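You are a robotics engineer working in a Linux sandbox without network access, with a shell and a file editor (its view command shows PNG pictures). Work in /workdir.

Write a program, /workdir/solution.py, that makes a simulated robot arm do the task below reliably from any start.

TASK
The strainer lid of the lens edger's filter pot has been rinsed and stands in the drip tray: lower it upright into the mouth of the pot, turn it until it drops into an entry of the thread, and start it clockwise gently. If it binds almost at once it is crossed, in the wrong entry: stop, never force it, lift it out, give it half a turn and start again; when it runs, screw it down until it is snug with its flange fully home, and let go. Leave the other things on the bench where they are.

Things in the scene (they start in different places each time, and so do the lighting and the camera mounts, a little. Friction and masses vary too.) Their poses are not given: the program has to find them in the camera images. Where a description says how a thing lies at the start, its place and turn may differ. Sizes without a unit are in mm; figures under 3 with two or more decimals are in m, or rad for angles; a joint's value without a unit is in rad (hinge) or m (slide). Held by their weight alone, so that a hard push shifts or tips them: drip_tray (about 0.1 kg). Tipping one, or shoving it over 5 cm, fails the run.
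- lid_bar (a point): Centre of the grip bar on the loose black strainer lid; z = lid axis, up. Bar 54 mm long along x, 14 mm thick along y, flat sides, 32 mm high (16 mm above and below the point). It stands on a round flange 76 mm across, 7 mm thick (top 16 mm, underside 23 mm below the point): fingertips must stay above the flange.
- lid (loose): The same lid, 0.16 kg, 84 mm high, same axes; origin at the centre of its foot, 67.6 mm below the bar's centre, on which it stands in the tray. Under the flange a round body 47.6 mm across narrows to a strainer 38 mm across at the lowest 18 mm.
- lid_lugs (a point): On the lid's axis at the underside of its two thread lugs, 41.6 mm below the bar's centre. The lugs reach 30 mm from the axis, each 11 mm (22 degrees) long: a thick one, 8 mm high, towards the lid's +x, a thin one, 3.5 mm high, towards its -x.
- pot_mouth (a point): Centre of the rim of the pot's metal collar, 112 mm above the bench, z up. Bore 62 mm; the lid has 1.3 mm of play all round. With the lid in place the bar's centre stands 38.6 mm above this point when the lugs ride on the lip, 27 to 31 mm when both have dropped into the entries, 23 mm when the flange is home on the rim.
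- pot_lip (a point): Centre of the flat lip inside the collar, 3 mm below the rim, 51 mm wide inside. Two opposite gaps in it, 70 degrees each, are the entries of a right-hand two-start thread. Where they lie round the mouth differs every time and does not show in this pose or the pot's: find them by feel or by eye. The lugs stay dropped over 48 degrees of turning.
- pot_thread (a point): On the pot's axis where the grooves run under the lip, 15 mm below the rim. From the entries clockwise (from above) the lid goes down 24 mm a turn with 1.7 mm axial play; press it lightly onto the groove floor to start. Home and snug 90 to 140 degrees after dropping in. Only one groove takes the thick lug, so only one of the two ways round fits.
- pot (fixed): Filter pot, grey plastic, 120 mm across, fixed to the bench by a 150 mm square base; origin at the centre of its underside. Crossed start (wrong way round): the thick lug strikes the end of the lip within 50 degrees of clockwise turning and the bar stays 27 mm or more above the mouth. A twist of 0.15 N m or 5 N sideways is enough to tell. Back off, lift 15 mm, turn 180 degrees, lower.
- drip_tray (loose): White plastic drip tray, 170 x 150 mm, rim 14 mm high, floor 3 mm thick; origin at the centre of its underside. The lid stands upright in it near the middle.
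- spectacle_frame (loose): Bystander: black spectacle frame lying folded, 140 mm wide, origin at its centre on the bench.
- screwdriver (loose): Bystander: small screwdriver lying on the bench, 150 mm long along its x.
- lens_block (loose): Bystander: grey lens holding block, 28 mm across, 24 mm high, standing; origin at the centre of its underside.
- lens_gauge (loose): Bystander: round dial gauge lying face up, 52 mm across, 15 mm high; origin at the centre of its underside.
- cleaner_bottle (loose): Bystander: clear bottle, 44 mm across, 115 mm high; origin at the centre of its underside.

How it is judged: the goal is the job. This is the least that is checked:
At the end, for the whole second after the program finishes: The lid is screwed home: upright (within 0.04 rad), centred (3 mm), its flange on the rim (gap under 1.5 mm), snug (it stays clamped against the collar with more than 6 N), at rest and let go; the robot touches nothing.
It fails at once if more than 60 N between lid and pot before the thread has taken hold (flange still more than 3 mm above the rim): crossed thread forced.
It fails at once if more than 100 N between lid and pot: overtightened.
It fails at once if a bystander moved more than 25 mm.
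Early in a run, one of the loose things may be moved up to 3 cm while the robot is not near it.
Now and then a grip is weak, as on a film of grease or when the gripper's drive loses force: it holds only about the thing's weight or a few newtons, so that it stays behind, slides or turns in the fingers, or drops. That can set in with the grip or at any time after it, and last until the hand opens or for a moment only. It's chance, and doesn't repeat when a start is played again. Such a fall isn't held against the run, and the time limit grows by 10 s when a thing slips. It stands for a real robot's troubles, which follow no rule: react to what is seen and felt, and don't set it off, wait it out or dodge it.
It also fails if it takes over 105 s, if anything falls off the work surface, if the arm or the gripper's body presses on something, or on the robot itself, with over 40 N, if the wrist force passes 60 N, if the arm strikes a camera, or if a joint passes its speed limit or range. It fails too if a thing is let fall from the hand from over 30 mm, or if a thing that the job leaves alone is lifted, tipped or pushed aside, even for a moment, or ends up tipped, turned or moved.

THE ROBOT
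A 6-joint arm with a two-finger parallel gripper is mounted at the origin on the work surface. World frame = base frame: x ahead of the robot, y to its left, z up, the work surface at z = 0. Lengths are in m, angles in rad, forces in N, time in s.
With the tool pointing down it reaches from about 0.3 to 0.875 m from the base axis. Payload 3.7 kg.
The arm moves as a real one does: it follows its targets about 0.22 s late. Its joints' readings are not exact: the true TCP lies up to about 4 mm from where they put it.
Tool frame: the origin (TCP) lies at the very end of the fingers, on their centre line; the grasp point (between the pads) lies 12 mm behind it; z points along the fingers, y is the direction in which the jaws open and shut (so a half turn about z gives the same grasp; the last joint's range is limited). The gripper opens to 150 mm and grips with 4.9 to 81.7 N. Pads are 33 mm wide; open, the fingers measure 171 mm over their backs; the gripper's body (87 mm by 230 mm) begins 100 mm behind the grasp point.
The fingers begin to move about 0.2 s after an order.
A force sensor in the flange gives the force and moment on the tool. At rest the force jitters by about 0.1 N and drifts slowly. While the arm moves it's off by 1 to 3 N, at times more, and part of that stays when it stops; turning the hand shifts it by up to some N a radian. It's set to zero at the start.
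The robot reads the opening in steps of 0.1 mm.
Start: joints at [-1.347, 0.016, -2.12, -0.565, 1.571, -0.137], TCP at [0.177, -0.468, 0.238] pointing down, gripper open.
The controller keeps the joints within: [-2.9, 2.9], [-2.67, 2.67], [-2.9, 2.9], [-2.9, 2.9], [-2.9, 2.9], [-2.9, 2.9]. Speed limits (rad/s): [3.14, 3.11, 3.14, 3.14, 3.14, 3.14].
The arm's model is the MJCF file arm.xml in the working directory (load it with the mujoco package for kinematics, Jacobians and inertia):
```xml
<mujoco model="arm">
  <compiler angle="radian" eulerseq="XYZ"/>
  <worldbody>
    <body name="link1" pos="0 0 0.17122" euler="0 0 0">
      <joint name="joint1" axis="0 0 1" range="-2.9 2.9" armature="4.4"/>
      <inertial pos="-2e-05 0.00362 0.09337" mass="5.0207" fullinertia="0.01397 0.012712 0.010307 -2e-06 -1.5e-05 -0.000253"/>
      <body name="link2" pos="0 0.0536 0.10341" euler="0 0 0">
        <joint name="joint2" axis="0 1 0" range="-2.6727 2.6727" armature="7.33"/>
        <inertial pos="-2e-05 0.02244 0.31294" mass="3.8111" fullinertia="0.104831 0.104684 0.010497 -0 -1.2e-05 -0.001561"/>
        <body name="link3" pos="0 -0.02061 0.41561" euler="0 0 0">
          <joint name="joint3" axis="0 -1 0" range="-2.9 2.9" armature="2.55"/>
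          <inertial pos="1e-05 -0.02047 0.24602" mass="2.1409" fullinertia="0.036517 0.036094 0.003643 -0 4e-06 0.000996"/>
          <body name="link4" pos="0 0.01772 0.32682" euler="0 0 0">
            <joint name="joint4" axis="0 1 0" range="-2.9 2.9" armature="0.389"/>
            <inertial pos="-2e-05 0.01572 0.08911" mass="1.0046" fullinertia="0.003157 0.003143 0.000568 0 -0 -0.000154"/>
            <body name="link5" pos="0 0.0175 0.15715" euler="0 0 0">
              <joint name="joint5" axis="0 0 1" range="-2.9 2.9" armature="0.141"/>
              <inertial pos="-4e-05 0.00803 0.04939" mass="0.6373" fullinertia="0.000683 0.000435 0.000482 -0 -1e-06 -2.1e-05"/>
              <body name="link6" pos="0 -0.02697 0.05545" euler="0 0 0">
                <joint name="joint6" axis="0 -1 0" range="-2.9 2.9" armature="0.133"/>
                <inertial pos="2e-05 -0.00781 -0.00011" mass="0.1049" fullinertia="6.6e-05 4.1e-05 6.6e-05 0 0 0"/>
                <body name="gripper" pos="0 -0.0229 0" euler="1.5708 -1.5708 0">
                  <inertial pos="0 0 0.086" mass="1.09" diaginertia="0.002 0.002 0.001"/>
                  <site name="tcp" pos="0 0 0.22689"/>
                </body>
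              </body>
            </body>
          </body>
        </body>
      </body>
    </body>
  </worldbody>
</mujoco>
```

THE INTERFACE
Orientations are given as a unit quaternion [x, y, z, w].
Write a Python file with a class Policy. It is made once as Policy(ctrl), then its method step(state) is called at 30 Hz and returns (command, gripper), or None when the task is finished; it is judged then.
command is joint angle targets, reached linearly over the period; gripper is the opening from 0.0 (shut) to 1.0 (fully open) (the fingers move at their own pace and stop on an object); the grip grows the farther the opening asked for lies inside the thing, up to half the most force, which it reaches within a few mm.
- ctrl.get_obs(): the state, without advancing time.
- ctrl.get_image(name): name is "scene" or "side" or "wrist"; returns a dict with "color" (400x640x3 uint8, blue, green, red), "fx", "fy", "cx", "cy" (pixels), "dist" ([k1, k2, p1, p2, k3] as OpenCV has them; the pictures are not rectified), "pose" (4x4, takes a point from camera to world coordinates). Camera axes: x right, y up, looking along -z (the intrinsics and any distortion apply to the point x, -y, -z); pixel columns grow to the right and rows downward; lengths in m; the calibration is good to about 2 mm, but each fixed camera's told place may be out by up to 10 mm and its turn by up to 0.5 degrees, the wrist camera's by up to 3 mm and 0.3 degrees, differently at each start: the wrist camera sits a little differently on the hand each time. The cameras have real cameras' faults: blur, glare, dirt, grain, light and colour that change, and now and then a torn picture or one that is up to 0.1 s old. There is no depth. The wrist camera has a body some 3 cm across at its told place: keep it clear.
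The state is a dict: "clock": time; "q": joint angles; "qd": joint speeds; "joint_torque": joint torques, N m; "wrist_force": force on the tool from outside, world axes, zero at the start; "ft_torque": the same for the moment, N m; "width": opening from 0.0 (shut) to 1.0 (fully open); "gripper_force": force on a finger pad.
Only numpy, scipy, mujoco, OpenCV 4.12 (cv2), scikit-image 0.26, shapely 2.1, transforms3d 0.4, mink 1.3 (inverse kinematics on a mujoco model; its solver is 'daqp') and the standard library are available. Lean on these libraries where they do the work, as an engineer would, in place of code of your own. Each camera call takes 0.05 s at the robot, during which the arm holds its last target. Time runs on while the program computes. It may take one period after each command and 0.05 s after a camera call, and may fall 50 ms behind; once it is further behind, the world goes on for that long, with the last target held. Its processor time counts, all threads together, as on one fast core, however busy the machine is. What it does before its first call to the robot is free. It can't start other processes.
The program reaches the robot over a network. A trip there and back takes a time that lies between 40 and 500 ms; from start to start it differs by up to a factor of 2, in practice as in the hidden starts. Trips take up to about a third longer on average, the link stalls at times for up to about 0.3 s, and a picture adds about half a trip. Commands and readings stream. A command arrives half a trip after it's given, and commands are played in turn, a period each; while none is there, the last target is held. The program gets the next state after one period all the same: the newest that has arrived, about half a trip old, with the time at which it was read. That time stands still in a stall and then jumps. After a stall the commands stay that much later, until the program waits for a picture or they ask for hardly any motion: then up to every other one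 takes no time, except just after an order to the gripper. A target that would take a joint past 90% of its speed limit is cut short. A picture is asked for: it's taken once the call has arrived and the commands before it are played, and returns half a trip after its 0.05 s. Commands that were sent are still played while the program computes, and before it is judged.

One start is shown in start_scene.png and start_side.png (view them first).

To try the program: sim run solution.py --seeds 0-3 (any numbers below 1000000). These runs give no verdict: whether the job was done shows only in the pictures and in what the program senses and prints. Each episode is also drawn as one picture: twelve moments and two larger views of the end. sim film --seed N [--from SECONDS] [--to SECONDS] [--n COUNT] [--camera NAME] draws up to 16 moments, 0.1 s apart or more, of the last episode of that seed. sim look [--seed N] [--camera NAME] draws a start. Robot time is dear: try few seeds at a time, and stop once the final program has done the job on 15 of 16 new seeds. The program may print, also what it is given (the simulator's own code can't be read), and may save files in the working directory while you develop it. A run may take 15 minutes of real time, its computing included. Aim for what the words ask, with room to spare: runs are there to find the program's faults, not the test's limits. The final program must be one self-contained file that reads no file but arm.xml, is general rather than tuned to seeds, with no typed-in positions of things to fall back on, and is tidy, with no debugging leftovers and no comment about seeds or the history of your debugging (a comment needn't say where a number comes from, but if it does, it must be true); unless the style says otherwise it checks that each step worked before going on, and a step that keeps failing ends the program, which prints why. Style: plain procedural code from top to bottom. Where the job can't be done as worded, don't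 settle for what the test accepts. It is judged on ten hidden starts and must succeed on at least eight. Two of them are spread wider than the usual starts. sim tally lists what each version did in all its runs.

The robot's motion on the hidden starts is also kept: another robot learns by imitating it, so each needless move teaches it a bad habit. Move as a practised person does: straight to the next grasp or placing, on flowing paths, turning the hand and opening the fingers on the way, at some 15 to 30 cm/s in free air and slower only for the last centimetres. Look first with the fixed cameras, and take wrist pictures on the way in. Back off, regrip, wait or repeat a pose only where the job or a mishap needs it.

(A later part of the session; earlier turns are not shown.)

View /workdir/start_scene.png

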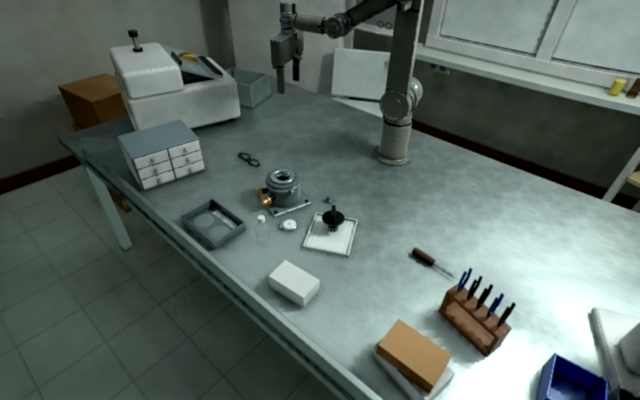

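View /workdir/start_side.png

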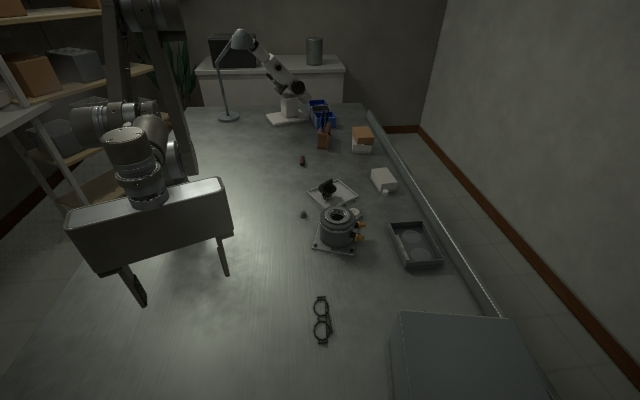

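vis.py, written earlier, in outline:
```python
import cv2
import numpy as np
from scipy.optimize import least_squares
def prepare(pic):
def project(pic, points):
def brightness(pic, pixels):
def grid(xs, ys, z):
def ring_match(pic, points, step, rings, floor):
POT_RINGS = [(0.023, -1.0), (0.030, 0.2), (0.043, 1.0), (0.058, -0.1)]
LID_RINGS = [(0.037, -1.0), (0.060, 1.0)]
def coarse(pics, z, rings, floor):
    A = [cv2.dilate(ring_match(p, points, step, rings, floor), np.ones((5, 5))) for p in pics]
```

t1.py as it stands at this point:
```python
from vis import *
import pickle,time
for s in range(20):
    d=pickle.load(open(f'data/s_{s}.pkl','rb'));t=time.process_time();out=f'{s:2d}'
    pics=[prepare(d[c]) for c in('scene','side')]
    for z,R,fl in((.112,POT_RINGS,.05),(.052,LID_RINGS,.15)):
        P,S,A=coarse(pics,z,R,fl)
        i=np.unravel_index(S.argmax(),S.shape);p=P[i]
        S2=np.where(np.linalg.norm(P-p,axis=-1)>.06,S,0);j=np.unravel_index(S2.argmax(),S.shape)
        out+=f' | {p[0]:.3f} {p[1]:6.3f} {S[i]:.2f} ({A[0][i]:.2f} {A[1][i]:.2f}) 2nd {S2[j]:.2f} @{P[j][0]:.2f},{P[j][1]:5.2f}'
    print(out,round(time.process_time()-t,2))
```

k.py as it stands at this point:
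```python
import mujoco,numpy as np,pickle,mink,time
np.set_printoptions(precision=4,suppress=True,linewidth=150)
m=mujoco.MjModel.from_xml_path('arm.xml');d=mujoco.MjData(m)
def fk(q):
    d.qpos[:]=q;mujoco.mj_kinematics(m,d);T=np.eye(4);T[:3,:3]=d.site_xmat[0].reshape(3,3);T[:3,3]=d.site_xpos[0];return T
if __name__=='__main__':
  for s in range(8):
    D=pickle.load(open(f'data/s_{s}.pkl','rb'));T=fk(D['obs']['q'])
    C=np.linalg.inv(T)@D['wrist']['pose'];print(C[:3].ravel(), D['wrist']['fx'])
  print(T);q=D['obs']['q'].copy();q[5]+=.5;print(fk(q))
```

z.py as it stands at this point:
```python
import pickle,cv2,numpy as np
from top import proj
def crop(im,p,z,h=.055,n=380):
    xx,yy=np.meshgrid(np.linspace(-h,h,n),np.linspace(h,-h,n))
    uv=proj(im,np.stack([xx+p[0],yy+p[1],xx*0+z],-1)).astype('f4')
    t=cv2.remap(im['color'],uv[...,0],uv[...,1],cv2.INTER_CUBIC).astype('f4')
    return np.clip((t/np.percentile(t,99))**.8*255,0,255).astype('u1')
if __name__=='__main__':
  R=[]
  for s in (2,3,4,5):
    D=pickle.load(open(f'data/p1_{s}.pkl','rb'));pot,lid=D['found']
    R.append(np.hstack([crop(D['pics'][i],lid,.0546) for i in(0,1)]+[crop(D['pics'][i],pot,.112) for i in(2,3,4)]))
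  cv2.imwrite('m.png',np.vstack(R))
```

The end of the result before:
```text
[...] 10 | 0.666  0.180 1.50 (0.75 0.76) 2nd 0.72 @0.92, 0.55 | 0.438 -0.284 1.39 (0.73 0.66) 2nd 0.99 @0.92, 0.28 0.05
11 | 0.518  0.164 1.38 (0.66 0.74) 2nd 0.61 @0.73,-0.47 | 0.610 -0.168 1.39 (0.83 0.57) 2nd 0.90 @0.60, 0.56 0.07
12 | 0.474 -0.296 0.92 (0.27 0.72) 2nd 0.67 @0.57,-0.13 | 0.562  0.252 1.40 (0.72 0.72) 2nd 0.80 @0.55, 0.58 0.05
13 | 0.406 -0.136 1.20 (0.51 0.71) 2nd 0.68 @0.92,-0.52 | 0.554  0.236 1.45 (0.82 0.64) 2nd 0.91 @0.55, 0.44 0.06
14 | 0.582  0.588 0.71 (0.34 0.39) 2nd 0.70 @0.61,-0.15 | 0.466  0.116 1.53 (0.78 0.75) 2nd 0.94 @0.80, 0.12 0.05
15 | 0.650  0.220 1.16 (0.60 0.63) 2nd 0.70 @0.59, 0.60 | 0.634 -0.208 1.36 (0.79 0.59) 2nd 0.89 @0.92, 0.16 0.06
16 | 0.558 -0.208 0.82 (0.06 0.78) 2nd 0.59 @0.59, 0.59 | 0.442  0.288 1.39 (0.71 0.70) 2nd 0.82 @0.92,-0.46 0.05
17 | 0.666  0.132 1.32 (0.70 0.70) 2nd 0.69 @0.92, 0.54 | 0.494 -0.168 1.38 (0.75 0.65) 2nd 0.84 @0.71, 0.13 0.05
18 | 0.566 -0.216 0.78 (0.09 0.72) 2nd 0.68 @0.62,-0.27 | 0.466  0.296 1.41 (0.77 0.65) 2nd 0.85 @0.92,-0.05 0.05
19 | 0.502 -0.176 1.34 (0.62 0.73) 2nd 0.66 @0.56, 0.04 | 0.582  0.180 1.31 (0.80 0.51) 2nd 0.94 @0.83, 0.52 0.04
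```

```bash
cd /workdir; cat > t1.py <<'E'
from vis import *
import pickle,time
def conc(pic,points,step,r0,r1,eps):
    view = brightness(pic, project(pic, points))
    gy,gx=np.gradient(view);w=gx*gx+gy*gy+eps**2
    n=int(r1/step);y,x=np.mgrid[-n:n+1,-n:n+1]*step;r=np.hypot(x,y);k=((r>r0)&(r<r1))/np.maximum(r,1e-6);k/=k.sum();a=2*np.arctan2(y,x)
    return cv2.filter2D((gx*gx-gy*gy)/w,-1,k*np.cos(a))+cv2.filter2D(2*gx*gy/w,-1,k*np.sin(a))
step=.003
P=grid(np.arange(0.15, 0.92, step), np.arange(-0.6, 0.6, step), .112)
for s in range(20):
    d=pickle.load(open(f'data/s_{s}.pkl','rb'));t=time.process_time();out=f'{s:2d}'
    pics=[prepare(d[c]) for c in('scene','side')]
    N=[ring_match(p,P,step,POT_RINGS,.05) for p in pics];C=[conc(p,P,step,.02,.062,.015) for p in pics]
    D=lambda a:cv2.dilate(a,np.ones((7,7)))
    for A in([D(c) for c in C],[D(c+n) for c,n in zip(C,N)],[D(c+.5*n) for c,n in zip(C,N)]):
        S=cv2.GaussianBlur(sum(A),(0,0),2)
        i=np.unravel_index(S.argmax(),S.shape);p=P[i]
        S2=np.where(np.linalg.norm(P-p,axis=-1)>.06,S,0);j=np.unravel_index(S2.argmax(),S.shape)
        out+=f' | {p[0]:.3f} {p[1]:6.3f} {S[i]:.2f} ({A[0][i]:.2f} {A[1][i]:.2f}) {S2[j]:.2f} @{P[j][0]:.2f},{P[j][1]:5.2f}'
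    print(out,round(time.process_time()-t,2))
E
python t1.py
```

```text
 0 | 0.486  0.270 1.19 (0.59 0.61) 0.69 @0.53,-0.02 | 0.486  0.270 2.57 (1.27 1.34) 1.11 @0.53,-0.02 | 0.486  0.270 1.88 (0.93 0.98) 0.90 @0.53,-0.02 0.12
 1 | 0.594 -0.291 0.82 (0.26 0.60) 0.72 @0.55, 0.35 | 0.597 -0.288 1.63 (0.67 1.22) 1.34 @0.55, 0.35 | 0.597 -0.288 1.22 (0.49 0.89) 1.03 @0.55, 0.35 0.1
 2 | 0.600  0.168 1.23 (0.68 0.57) 0.65 @0.75,-0.37 | 0.600  0.168 2.56 (1.35 1.26) 1.12 @0.43,-0.56 | 0.600  0.168 1.90 (1.01 0.91) 0.80 @0.43,-0.56 0.11
 3 | 0.543 -0.261 1.17 (0.46 0.75) 0.65 @0.73,-0.41 | 0.543 -0.261 2.34 (0.94 1.49) 0.96 @0.77,-0.01 | 0.543 -0.261 1.75 (0.70 1.12) 0.67 @0.77,-0.01 0.1
 4 | 0.681  0.207 1.22 (0.60 0.63) 0.66 @0.74,-0.40 | 0.678  0.207 2.61 (1.34 1.30) 1.05 @0.56,-0.09 | 0.678  0.207 1.91 (0.97 0.96) 0.81 @0.56,-0.09 0.11
 5 | 0.567 -0.252 1.04 (0.44 0.61) 0.56 @0.52, 0.36 | 0.567 -0.252 2.04 (0.76 1.31) 0.95 @0.52, 0.35 | 0.567 -0.252 1.54 (0.60 0.96) 0.75 @0.52, 0.35 0.1
 6 | 0.597  0.264 1.14 (0.59 0.56) 0.67 @0.76,-0.41 | 0.597  0.264 2.48 (1.26 1.25) 0.95 @0.57, 0.43 | 0.597  0.264 1.81 (0.92 0.91) 0.69 @0.74,-0.14 0.1
 7 | 0.534 -0.264 1.21 (0.52 0.70) 0.67 @0.73,-0.39 | 0.534 -0.261 2.43 (1.09 1.40) 0.91 @0.77, 0.02 | 0.534 -0.261 1.82 (0.80 1.05) 0.61 @0.74,-0.39 0.1
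 8 | 0.528  0.264 1.06 (0.54 0.59) 0.55 @0.75,-0.39 | 0.528  0.267 2.14 (1.17 1.28) 0.86 @0.62,-0.18 | 0.528  0.267 1.59 (0.86 0.93) 0.66 @0.62,-0.18 0.1
 9 | 0.627 -0.114 1.05 (0.47 0.64) 0.63 @0.74,-0.37 | 0.627 -0.111 2.15 (0.93 1.38) 1.09 @0.64, 0.60 | 0.627 -0.111 1.59 (0.71 1.00) 0.79 @0.59,-0.24 0.1
10 | 0.666  0.177 1.23 (0.63 0.61) 0.55 @0.86,-0.16 | 0.666  0.180 2.70 (1.37 1.38) 0.77 @0.86,-0.15 | 0.666  0.177 1.96 (1.00 0.99) 0.62 @0.86,-0.16 0.1
11 | 0.519  0.162 1.23 (0.59 0.66) 0.69 @0.73,-0.41 | 0.516  0.162 2.57 (1.24 1.39) 0.87 @0.73,-0.47 | 0.516  0.162 1.90 (0.91 1.02) 0.69 @0.65,-0.12 0.11
12 | 0.468 -0.297 1.16 (0.48 0.71) 0.53 @0.84,-0.14 | 0.471 -0.294 2.02 (0.72 1.44) 0.88 @0.57,-0.13 | 0.471 -0.294 1.59 (0.61 1.07) 0.60 @0.86,-0.49 0.1
13 | 0.405 -0.138 1.06 (0.38 0.69) 0.50 @0.87,-0.50 | 0.405 -0.138 2.22 (0.87 1.41) 0.92 @0.56,-0.10 | 0.405 -0.138 1.64 (0.62 1.05) 0.67 @0.56,-0.10 0.11
14 | 0.621 -0.132 0.81 (0.27 0.57) 0.46 @0.79,-0.29 | 0.627 -0.126 1.42 (0.38 1.20) 0.92 @0.76, 0.02 | 0.624 -0.126 1.10 (0.33 0.86) 0.66 @0.76, 0.02 0.1
15 | 0.651  0.216 0.91 (0.47 0.48) 0.57 @0.73, 0.30 | 0.651  0.219 2.00 (1.06 1.10) 0.90 @0.56, 0.47 | 0.651  0.219 1.45 (0.78 0.78) 0.69 @0.73, 0.30 0.11
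16 | 0.567 -0.189 1.02 (0.36 0.70) 0.56 @0.79,-0.29 | 0.570 -0.189 1.68 (0.40 1.46) 0.99 @0.54, 0.33 | 0.570 -0.189 1.34 (0.38 1.08) 0.74 @0.54, 0.33 0.1
17 | 0.666  0.132 1.23 (0.71 0.58) 0.58 @0.73,-0.40 | 0.666  0.132 2.51 (1.40 1.30) 0.98 @0.92, 0.53 | 0.666  0.132 1.87 (1.06 0.94) 0.68 @0.77, 0.20 0.1
18 | 0.564 -0.222 0.96 (0.37 0.63) 0.60 @0.52, 0.32 | 0.567 -0.219 1.71 (0.47 1.34) 0.97 @0.53, 0.32 | 0.564 -0.219 1.32 (0.41 0.98) 0.77 @0.52, 0.32 0.11
19 | 0.504 -0.180 1.24 (0.61 0.64) 0.67 @0.74, 0.27 | 0.504 -0.177 2.54 (1.23 1.35) 0.86 @0.74, 0.02 | 0.504 -0.177 1.88 (0.92 0.99) 0.71 @0.73, 0.27 0.11
```

```bash
cd /workdir; cat > t2.py <<'E'
from vis import *
import pickle
from k import fk
np.set_printoptions(precision=2,suppress=True,linewidth=150)
def model(p):
    w,t0,t1,yp,yl,w2=p
    P=[];Tn=[]
    for s in(1,-1):
        segs=[((w,75+t1,-70),(w,75+t0,-3),14),((12,75+yp,-1),(-12,75+yp,-1),10),((-w2,75+yl,-4),(-w2,75+yl,-45),12)]
        for a,b,n in segs:
            a=np.array(a)*[1,s,1]/1e3;b=np.array(b)*[1,s,1]/1e3
            P.append(np.linspace(a,b,n));Tn.append(np.tile(s*(b-a)/np.linalg.norm(b-a),(n,1)))
    return np.vstack(P),np.vstack(Tn)
pics=[]
for s in range(20):
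    D=pickle.load(open(f'data/s_{s}.pkl','rb'));im=prepare(D['wrist']);im['pose']=np.linalg.inv(fk(D['obs']['q']))@im['pose'];pics.append(im)
p=np.array([15.5,8,10,0,1,15.5])
for it in range(5):
    P,T=model(p);obs=[];sh=[]
    for im in pics:
        t,q=fit_outline(im,P,T,np.array([2,2,2.]),6);sh.append(np.r_[t*1e3,q])
        px=project(im,P+t);al=project(im,P+t+1e-4*T)-px;n=al[:,::-1]*[-1,1]/np.linalg.norm(al,axis=1,keepdims=True)
        o=np.arange(-5,5,.25);e=np.gradient(brightness(im,px[:,None]+o[:,None]*n[:,None]),axis=1).argmax(1);obs.append((px+o[e][:,None]*n,n))
    def res(x):
        P,_=model(x[:6]);t=x[6:].reshape(-1,3)
        return np.r_[np.concatenate([((project(im,P+tt/1e3)-u)*n).sum(1) for im,tt,(u,n) in zip(pics,t,obs)]),.25*t.ravel()]
    r=least_squares(res,np.r_[p,np.array(sh)[:,:3].ravel()],loss='soft_l1',f_scale=.5);p=r.x[:6];print(p,np.median(abs(r.fun)),np.mean(sh,0))
print(np.array(sh).T)
o=[]
for im,t in list(zip(pics,sh))[:6]:
    big=cv2.resize(im['color'],None,fx=3,fy=3,interpolation=cv2.INTER_CUBIC)
    for u in project(im,P+t[:3]/1e3): cv2.circle(big,tuple(int(v) for v in (u+.5)*3),2,(0,0,255),-1)
    o.append(np.hstack([big[620:1080,60:520],big[620:1080,1220:1680]]))
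cv2.imwrite('m.png',np.vstack([np.hstack(o[i:i+2]) for i in(0,2)]))
E
python t2.py
```

View /workdir/m.png

```text
[15.67 10.53 12.39  0.78  3.45 17.95] 0.30206154492997594 [ 1.7   1.2  -2.09  0.67]
[15.63 10.63 12.44  0.75  3.36 17.9 ] 0.28936378980812083 [0.04 0.81 0.13 0.92]
[15.52 10.77 12.6   0.74  3.53 18.09] 0.28188594046236176 [0.05 0.81 0.06 0.92]
[15.52 10.79 12.57  0.74  3.49 18.03] 0.2855710344735043 [0.06 0.79 0.05 0.93]
[15.51 10.79 12.58  0.75  3.51 18.06] 0.28300644522848506 [0.06 0.8  0.07 0.92]
[[-1.14 -0.8  -1.54  0.69  1.12  2.74  0.19  0.22 -0.08  0.55 -1.2  -1.84  1.69  0.47 -0.83  0.7  -1.24  2.59 -1.22  0.1 ]
 [ 1.93 -0.92  1.37  1.13  1.22  1.55  1.89  0.42 -0.13  2.25 -0.81  2.04  0.46  2.54  1.46 -1.82  0.49  0.47  1.2  -0.85]
 [-0.71  0.03  2.06 -0.97  2.05  1.93 -1.18 -0.3   0.5   0.52  1.3   1.77 -2.32 -0.75 -0.08 -1.34 -0.65 -1.09 -0.49  1.12]
 [ 0.92  0.92  0.94  0.89  0.88  0.92  0.92  0.9   0.92  0.97  0.88  0.99  0.82  0.96  0.92  0.94  0.93  0.94  0.97  0.99]]
```

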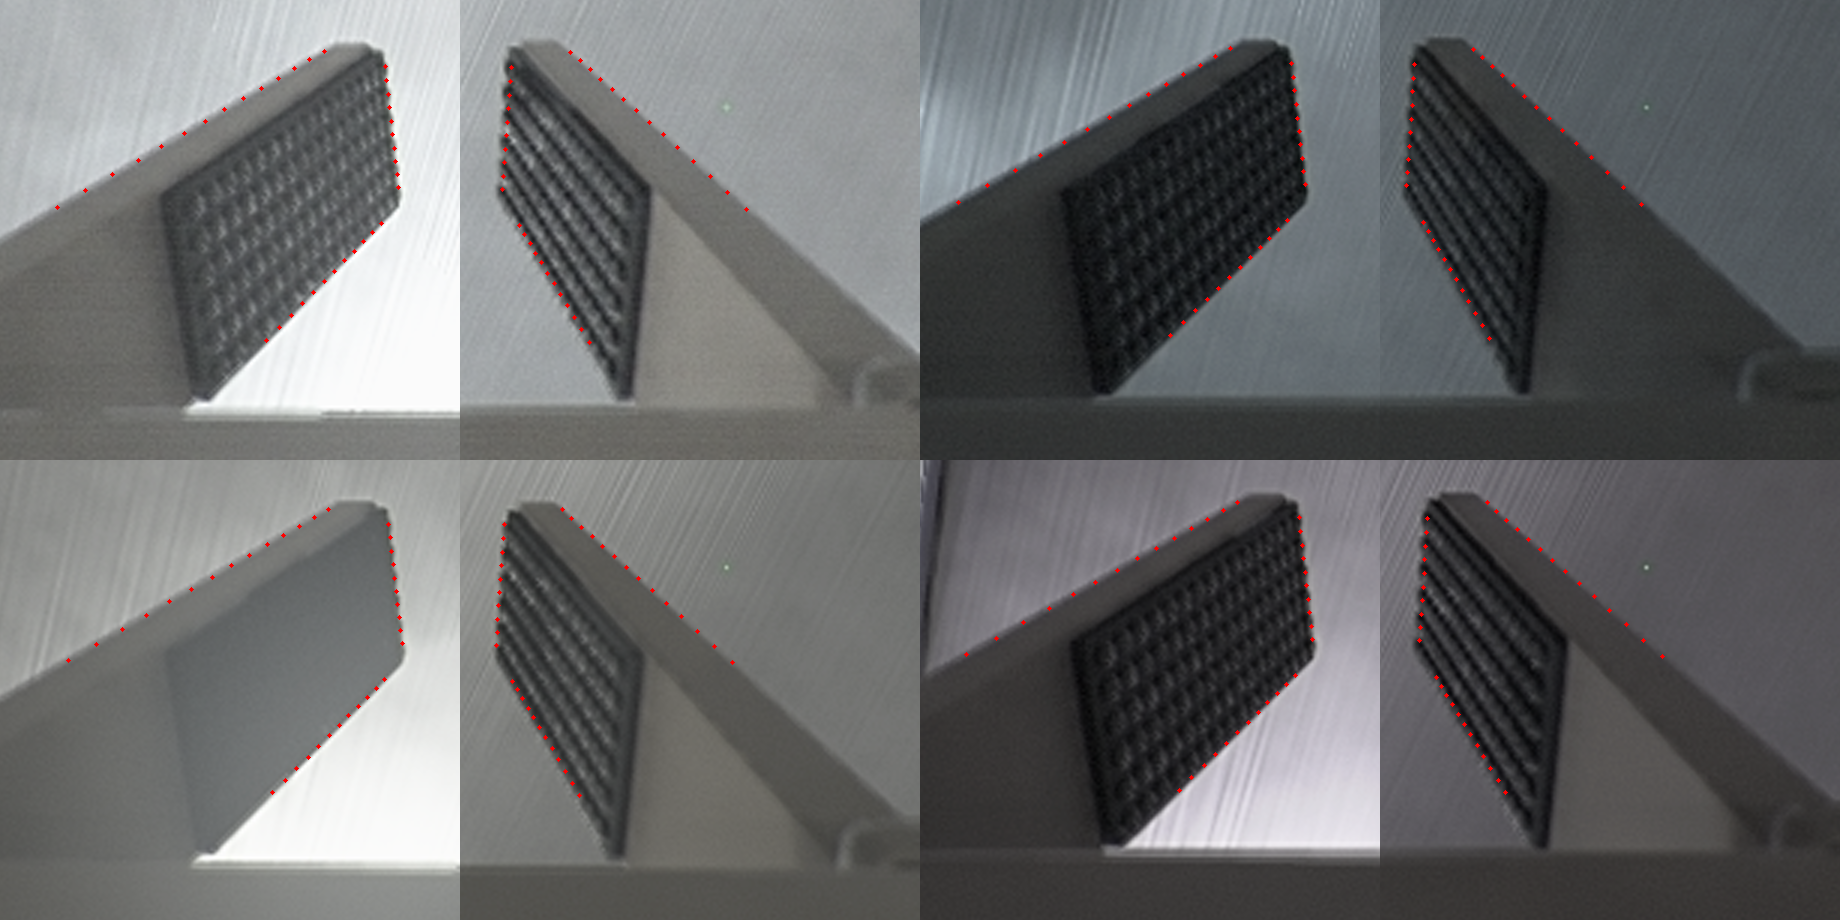

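```bash
cd /workdir; cat > part_a.py <<'E'
"""Screw the strainer lid into the filter pot.

The fixed cameras find the lid and the pot, the wrist camera refines each on the
way in, and the thread is started and tightened by feel.

A pose is [x, y, z, yaw] of the hand pointing straight down; clockwise, seen from
above, is falling yaw. The steps are generators that yield one command a period.
"""
from types import SimpleNamespace

import cv2
import mink
import mujoco
import numpy as np
from scipy.ndimage import convolve1d, uniform_filter1d
from scipy.optimize import least_squares

PERIOD = 1 / 30
DEG = np.pi / 180

# Lid and pot (m, rad)
FLANGE_RADIUS = 0.0373      # to the middle of its knurls
FLANGE_THICKNESS = 0.007
FLANGE_ABOVE_FOOT = 0.0516  # the flange's top face
BAR_HEIGHT = 0.032
BAR_THICKNESS = 0.014
TRAY_FLOOR = 0.003
RIM_Z = 0.112
LIP_Z = 0.109
COLLAR_RADIUS = 0.0426
ENTRY_WIDTH = 70 * DEG

# Brightness patterns seen from above: (outer radius, relative brightness)
POT_PATTERN = [(0.023, -1.0), (0.030, 0.2), (0.043, 1.0), (0.058, -0.1)]
LID_PATTERN = [(0.037, -1.0), (0.060, 1.0)]

# Silhouette edges of the fully open +y finger in the tool frame (mm)
FINGER_EDGES = [((15.5, 87.6, -70), (15.5, 85.8, -3)),
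                ((12.0, 75.75, -1), (-12.0, 75.75, -1)),
                ((-18.0, 78.5, -4), (-18.0, 78.5, -45))]

# Robot
FULL_OPENING = 0.150
ARM_SIDE_OFFSET = 0.0682    # of the tool axis from the plane through the base axis
FREE_SPEED = 0.28
FREE_TURN_RATE = 110 * DEG
TIP_CLEARANCE = 0.007       # fingertips above the flange


# ---------------------------------------------------------------- geometry

def heading(angle):
    """Horizontal unit vector(s) at the given angle(s)."""
    return np.stack([np.cos(angle), np.sin(angle), np.zeros_like(angle)], -1)


def nearest(angle, wanted, period=np.pi):
    """The angle plus whole periods that lies nearest to the wanted one."""
    return angle + period * np.round((wanted - angle) / period)


def grid(xs, ys, z):
    x, y = np.meshgrid(xs, ys)
    return np.stack([x, y, np.full_like(x, z)], -1)


def patch(centre, reach, step):
    span = np.arange(-reach, reach + step / 2, step)
    return grid(centre[0] + span, centre[1] + span, centre[2])


# ---------------------------------------------------------------- pictures

def take_picture(robot, camera):
    pic = robot.ctrl.get_image(camera)
    grey = cv2.cvtColor(pic["color"], cv2.COLOR_BGR2GRAY).astype(np.float32)
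    pic["grey"] = np.log(cv2.GaussianBlur(grey, (0, 0), 0.7) + 8)
    if camera == "wrist":
        pic["pose"] = pic["pose"] @ robot.mount_correction
    return pic


def project(pic, points):
    local = (points - pic["pose"][:3, 3]) @ pic["pose"][:3, :3]
    x, y = local[..., 0] / -local[..., 2], local[..., 1] / local[..., 2]
    k1, k2, p1, p2, k3 = pic["dist"]
    r2 = np.minimum(x * x + y * y, 1.5)
    radial = 1 + r2 * (k1 + r2 * (k2 + r2 * k3))
    u = x * radial + 2 * p1 * x * y + p2 * (r2 + 2 * x * x)
    v = y * radial + 2 * p2 * x * y + p1 * (r2 + 2 * y * y)
    return np.stack([pic["fx"] * u + pic["cx"], pic["fy"] * v + pic["cy"]], -1)


def brightness(pic, pixels):
    """Log brightness at a 2-D array of pixel positions."""
    return cv2.remap(pic["grey"], pixels.astype(np.float32), None, cv2.INTER_LINEAR,
                     borderMode=cv2.BORDER_REPLICATE)


def view_at(pic, points):
    return brightness(pic, project(pic, points))


def pattern_score(view, step, pattern, noise):
    """Normalised correlation of a top view with a pattern of concentric rings."""
    n = int(pattern[-1][0] / step)
    radius = np.hypot(*np.mgrid[-n:n + 1, -n:n + 1]) * step
    disc = (radius < pattern[-1][0]).astype(np.float32)
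    disc /= disc.sum()
    kernel = np.select([radius < r for r, _ in pattern], [level for _, level in pattern])
    kernel -= (kernel * disc).sum()
    kernel *= disc / np.sqrt((kernel ** 2 * disc).sum())
    variance = cv2.filter2D(view ** 2, -1, disc) - cv2.filter2D(view, -1, disc) ** 2
    return cv2.filter2D(view, -1, kernel) / np.sqrt(np.maximum(variance, 0) + noise ** 2)


def roundness_score(view, step, inner, outer):
    """How well the edges between two radii run in circles round each point."""
    gy, gx = np.gradient(view)
    strength = gx * gx + gy * gy + 0.015 ** 2
    n = int(outer / step)
    y, x = np.mgrid[-n:n + 1, -n:n + 1] * step
    radius, angle = np.hypot(x, y), np.arctan2(y, x)
    weight = ((radius > inner) & (radius < outer)) / np.maximum(radius, step)
    weight /= weight.sum()
    return (cv2.filter2D((gx * gx - gy * gy) / strength, -1, weight * np.cos(2 * angle))
            + cv2.filter2D(2 * gx * gy / strength, -1, weight * np.sin(2 * angle)))


def pot_score(view, step):
    return pattern_score(view, step, POT_PATTERN, 0.05) + roundness_score(view, step, 0.02, 0.062)


def lid_score(view, step):
    return pattern_score(view, step, LID_PATTERN, 0.15)


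def find_on_bench(pics, score, z, away_from=None):
    """Best place within reach on which the fixed cameras agree, and its mean score."""
    step = 0.004
    points = grid(np.arange(0.15, 0.90, step), np.arange(-0.55, 0.55, step), z)
    slack = np.ones((5, 5))
    scores = [cv2.dilate(score(view_at(pic, points), step), slack) for pic in pics]
    total = cv2.GaussianBlur(np.mean(scores, 0), (0, 0), 1.5)
    reach = np.linalg.norm(points[..., :2], axis=-1)
    total[(reach < 0.28) | (reach > 0.88)] = -1
    if away_from is not None:
        total[np.linalg.norm((points - away_from)[..., :2], axis=-1) < 0.11] = -1
    return points.reshape(-1, 3)[total.argmax()], total.max()


def rough_bar_yaw(pics, flange):
    """Bar direction whose silhouette suits the fixed cameras' pictures best."""
    step, reach = 0.002, 0.08
    yaws = np.arange(0, np.pi, 10 * DEG)
    scores = np.zeros(len(yaws))
    ring = heading(np.arange(24) * 15 * DEG)
    down = np.array([0, 0, -1.0])
    disc = np.r_[FLANGE_RADIUS * ring, FLANGE_RADIUS * ring + FLANGE_THICKNESS * down]
    body = np.r_[0.024 * ring, 0.019 * ring + FLANGE_ABOVE_FOOT * down]
    for pic in pics:
        view = view_at(pic, patch(flange, reach + 0.016, step))
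        eye = pic["pose"][:3, 3] - flange
        for i, yaw in enumerate(yaws):
            bar = np.array([a * 0.027 * heading(yaw) + b * 0.007 * heading(yaw + np.pi / 2) - h * down
                            for a in (-1, 1) for b in (-1, 1) for h in (0, BAR_HEIGHT)])
            mask = np.full([2 * round(reach / step) + 1] * 2, 255, np.uint8)
            for part in (disc, body, bar):
                flat = (eye + (part - eye) * eye[2] / (eye[2] - part[:, 2:]))[:, :2]
                hull = cv2.convexHull(np.rint((flat + reach) / step * 16).astype(np.int32))
                cv2.fillConvexPoly(mask, hull, 0, cv2.LINE_8, 4)
            near = cv2.dilate(255 - mask, np.ones((11, 11)))
            template = cv2.GaussianBlur(mask.astype(np.float32), (0, 0), 1)
            scores[i] += cv2.matchTemplate(view, template, cv2.TM_CCOEFF_NORMED, mask=near).max()
    return yaws[scores.argmax()]


def fit_outline(pic, points, tangents, slack, reach):
    """Shift a 3-D outline onto the picture's edges.

    The brighter side lies to the right of the tangents. slack is the expected size of
    the shift along x, y and z, and reach how far to search, both in mm. Returns the
    shift in m and the share of the outline that found its edge.
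    """
    pixels = project(pic, points)
    along = project(pic, points + 1e-4 * tangents) - pixels
    normals = along[:, ::-1] * [-1, 1] / np.linalg.norm(along, axis=1, keepdims=True)
    gain = np.stack([((project(pic, points + d) - pixels) * normals).sum(1) for d in np.eye(3) / 1000], 1)
    offsets = np.arange(-30, 30.1, 0.25)
    edges = np.gradient(brightness(pic, pixels[:, None] + offsets[:, None] * normals[:, None]), 0.25, axis=1)
    trials = patch(np.zeros(3), reach, 0.5).reshape(-1, 3)
    index = np.clip(np.rint((trials @ gain.T + 30) * 4).astype(int), 0, len(offsets) - 1)
    shift = trials[np.tanh(edges / 0.08)[np.arange(len(points)), index].sum(1).argmax()]
    for window in (3.0, 2.5):
        near = abs(offsets - (gain @ shift)[:, None]) <= window
        best = np.where(near, edges, -1).argmax(1)
        shift = least_squares(lambda s: np.r_[gain @ s - offsets[best], 0.5 * s / slack], shift,
                              loss="soft_l1", f_scale=0.5).x
    on_edge = (abs(gain @ shift - offsets[best]) < 1.5) & (edges[np.arange(len(points)), best] > 0.02)
    return shift / 1000, on_edge.mean()


def fit_fingers(pic, tool):
    """How far off the open fingers appear (world axes), and the fit's quality."""
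    points, tangents = [], []
    for side in (1, -1):
        for edge in FINGER_EDGES:
            start, end = np.array(edge) * [1, side, 1] / 1000
            points.append(np.linspace(start, end, 12))
            tangents.append(np.tile(side * (end - start) / np.linalg.norm(end - start), (12, 1)))
    return fit_outline(pic, np.vstack(points) @ tool[:3, :3].T + tool[:3, 3],
                       np.vstack(tangents) @ tool[:3, :3].T, np.full(3, 2.0), 5)


def fit_flange(pic, centre, angles, height_slack):
    """Centre of the flange's top face from the given arc of its outline, and the fit's quality."""
    outward = heading(angles)
    for reach in (6, 1):
        points = centre + FLANGE_RADIUS * outward
        points[((pic["pose"][:3, 3] - points) * outward).sum(1) > 0, 2] -= FLANGE_THICKNESS
        shift, quality = fit_outline(pic, points, heading(angles + np.pi / 2),
                                     np.array([10, 10, height_slack]), reach)
        centre = centre + shift
    return centre, quality


def bar_yaw(pic, flange):
    """Direction of the bar, from the long edges of its top face."""
    yaws = np.arange(0, np.pi, 1.5 * DEG)
    along, across = np.meshgrid(np.linspace(-0.022, 0.022, 23), np.arange(-0.010, 0.0101, 0.0005))
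    points = (flange + [0, 0, BAR_HEIGHT] + along[..., None] * heading(yaws)[:, None, None]
              + across[..., None] * heading(yaws + np.pi / 2)[:, None, None])
    view = view_at(pic, points.reshape(-1, along.shape[1], 3)).reshape(points.shape[:3])
    edges = np.tanh(np.gradient(view, axis=1) / 0.03).mean(2) ** 2
    score = np.sqrt(edges[:, :15].sum(1)) + np.sqrt(edges[:, -15:].sum(1))
    return yaws[uniform_filter1d(score, 3, mode="wrap").argmax()]


def entry_yaw(pic, mouth):
    """Direction of the two opposite gaps in the lip: dark stretches with a step at each end."""
    angles = np.arange(360) * DEG
    radii = np.linspace(0.0263, 0.029, 6)
    lip = view_at(pic, [mouth[0], mouth[1], LIP_Z] + radii[:, None, None] * heading(angles)).mean(0)
    half, score = round(ENTRY_WIDTH / 2 / DEG), np.zeros(360)
    for width in (5, 11, 21):
        smooth = uniform_filter1d(lip, width, mode="wrap")
        rise = np.tanh((np.roll(smooth, -(width // 2 + 1)) - np.roll(smooth, width // 2 + 1)) / 0.4)
        score += np.roll(rise, -half) - np.roll(rise, half)
    return angles[(score[:180] + score[180:]).argmax()]


def best_nearby(pic, score, expected, reach):
    step = 0.002
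    points = patch(expected, reach + 0.062, step)
    total = score(view_at(pic, points), step)
    total[np.linalg.norm(points - expected, axis=-1) > reach] = -1
    return points.reshape(-1, 3)[total.argmax()], total.max()


def measure_lid(pic, expected):
    """Flange centre and bar direction of the lid standing near the expected place, or None."""
    centre, score = best_nearby(pic, lid_score, expected, 0.07)
    centre, quality = fit_flange(pic, centre, np.arange(120) * 3 * DEG, 0.01)
    print('lid',centre,score,quality)
    return (centre, bar_yaw(pic, centre)) if score > 0.4 and quality > 0.6 else None


def measure_pot(pic, expected):
    """Centre of the mouth and direction of the entries, or None."""
    centre, score = best_nearby(pic, pot_score, expected, 0.04)
    angles = np.arange(120) * 3 * DEG
    for reach in (6, 1):
        shift, quality = fit_outline(pic, centre + COLLAR_RADIUS * heading(angles),
                                     heading(angles - np.pi / 2), np.array([10, 10, 0.01]), reach)
        centre = centre + shift
    print('pot',centre,score,quality)
    return (centre, entry_yaw(pic, centre)) if score > 0.6 and quality > 0.6 else None

E
cat > t3.py <<'E'
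exec(open('part_a.py').read())
import pickle,time
from z import crop
np.set_printoptions(precision=4,suppress=True)
def prep(im):
    return take_picture(SimpleNamespace(ctrl=SimpleNamespace(get_image=lambda c:im),mount_correction=np.eye(4)),'wrist')
R=[]
for s in range(20):
    d=pickle.load(open(f'data/s_{s}.pkl','rb'));t=time.process_time()
    pics=[prep(d[c]) for c in('scene','side')]
    lid,a=find_on_bench(pics,lid_score,.052);pot,b=find_on_bench(pics,pot_score,.112,lid);lid[2]=.0546;t1=time.process_time()
    y=rough_bar_yaw(pics,lid);print(s,lid,'%.2f'%a,pot,'%.2f'%b,round(y/DEG),'%.2f %.2f'%(t1-t,time.process_time()-t1))
for s in (2,3,4,5):
    D=pickle.load(open(f'data/p1_{s}.pkl','rb'));pot,lid=D['found'];row=[]
    for i,im in enumerate(D['pics']):
        im=prep(im);t=time.process_time()
        c,y=measure_lid(im,np.r_[lid,.0546]) if i<2 else measure_pot(im,np.r_[pot,.112])
        print('   ',s,i,y/DEG,time.process_time()-t)
        T=crop(im,c,.0866 if i<2 else .109,n=300);k=300/.11
        for a in ([0,np.pi] if i<2 else np.array([35,-35,145,215])*DEG):
            h=heading(y+a)[:2]*[1,-1]*k;cv2.line(T,tuple((150+h*(.0 if i<2 else .031)).astype(int)),tuple((150+h*.045).astype(int)),(0,0,255))
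        row.append(T)
    R.append(np.hstack(row))
cv2.imwrite('m.png',np.vstack(R))
E
python t3.py
```

View /workdir/m.png

```text
0 [ 0.49   -0.078   0.0546] 0.73 [0.486 0.27  0.112] 1.30 130 0.09 0.10
1 [0.482  0.338  0.0546] 0.76 [ 0.598 -0.286  0.112] 0.77 140 0.08 0.13
2 [ 0.582  -0.17    0.0546] 0.79 [0.598 0.166 0.112] 1.28 160 0.08 0.13
3 [0.494  0.182  0.0546] 0.68 [ 0.542 -0.262  0.112] 1.17 140 0.08 0.13
4 [ 0.51   -0.13    0.0546] 0.61 [0.678 0.206 0.112] 1.31 100 0.09 0.13
5 [0.438  0.334  0.0546] 0.72 [ 0.566 -0.25   0.112] 1.04 140 0.08 0.12
6 [ 0.694  -0.198   0.0546] 0.78 [0.598 0.266 0.112] 1.25 120 0.08 0.12
7 [0.534  0.338  0.0546] 0.60 [ 0.534 -0.262  0.112] 1.22 60 0.06 0.12
8 [ 0.558  -0.254   0.0546] 0.78 [0.53  0.266 0.112] 1.04 160 0.06 0.12
9 [0.59   0.138  0.0546] 0.70 [ 0.626 -0.11   0.112] 1.07 170 0.07 0.11
10 [ 0.442  -0.282   0.0546] 0.69 [0.666 0.178 0.112] 1.35 10 0.06 0.11
11 [ 0.61   -0.17    0.0546] 0.69 [0.518 0.162 0.112] 1.29 0 0.08 0.13
12 [0.562  0.254  0.0546] 0.68 [ 0.47  -0.294  0.112] 1.02 100 0.09 0.13
13 [0.554  0.234  0.0546] 0.72 [ 0.406 -0.138  0.112] 1.10 140 0.08 0.11
14 [0.466  0.118  0.0546] 0.76 [ 0.626 -0.126  0.112] 0.70 170 0.06 0.09
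15 [ 0.634  -0.21    0.0546] 0.67 [0.65  0.218 0.112] 0.99 50 0.06 0.10
16 [0.442  0.29   0.0546] 0.69 [ 0.57  -0.19   0.112] 0.81 150 0.08 0.10
17 [ 0.494  -0.166   0.0546] 0.68 [0.666 0.13  0.112] 1.24 20 0.07 0.10
18 [0.466  0.294  0.0546] 0.69 [ 0.566 -0.218  0.112] 0.86 130 0.07 0.10
19 [0.582  0.178  0.0546] 0.65 [ 0.502 -0.178  0.112] 1.28 110 0.07 0.10
lid [ 0.5735 -0.1839  0.0546] 0.86102945 1.0
    2 0 156.0 0.029911580999999465
lid [ 0.5734 -0.1843  0.0546] 0.7589546 0.675
    2 1 156.0 0.02744006100000007
pot [0.5904 0.1515 0.112 ] 1.3052003 1.0
    2 2 72.0 0.015411434999999862
pot [0.589  0.1524 0.112 ] 1.2958367 0.95
    2 3 72.0 0.01887353899999944
pot [0.5897 0.1525 0.112 ] 1.1323067 0.875
    2 4 72.0 0.016688141999999573
lid [0.4854 0.1818 0.0546] 0.8104213 0.9583333333333334
    3 0 142.5 0.027807540000000408
lid [0.4857 0.1817 0.0546] 0.6948301 0.7833333333333333
    3 1 144.0 0.03248545699999994
pot [ 0.5383 -0.2615  0.112 ] 1.3734035 0.9916666666666667
    3 2 70.0 0.018818545999999436
pot [ 0.538  -0.2627  0.112 ] 1.4003844 0.9916666666666667
    3 3 71.0 0.020682300999999903
pot [ 0.5387 -0.263   0.112 ] 1.2716303 0.925
    3 4 71.0 0.020124492999999966
lid [ 0.5196 -0.1195  0.0546] 0.81804883 0.925
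    4 0 109.5 0.03172758399999953
lid [ 0.5205 -0.1199  0.0546] 0.71817774 0.7333333333333333
    4 1 109.5 0.032395769999999935
pot [0.6863 0.205  0.112 ] 1.336338 1.0
    4 2 114.0 0.02094266499999975
pot [0.6851 0.2065 0.112 ] 1.3604681 0.9916666666666667
    4 3 114.0 0.015146211000000243
pot [0.686  0.2062 0.112 ] 1.2859225 0.9083333333333333
    4 4 114.0 0.015092748999999905
lid [0.4431 0.3328 0.0546] 0.8518412 0.9916666666666667
    5 0 151.5 0.024509394999999934
lid [0.4434 0.3329 0.0546] 0.8037783 0.825
    5 1 151.5 0.023783321999999885
pot [ 0.571  -0.2494  0.112 ] 1.3545485 1.0
    5 2 14.0 0.01479482300000079
pot [ 0.5705 -0.2515  0.112 ] 1.3504926 1.0
    5 3 13.0 0.02013041200000032
pot [ 0.5712 -0.2518  0.112 ] 1.2786661 0.9666666666666667
    5 4 13.0 0.015680955999999746
```

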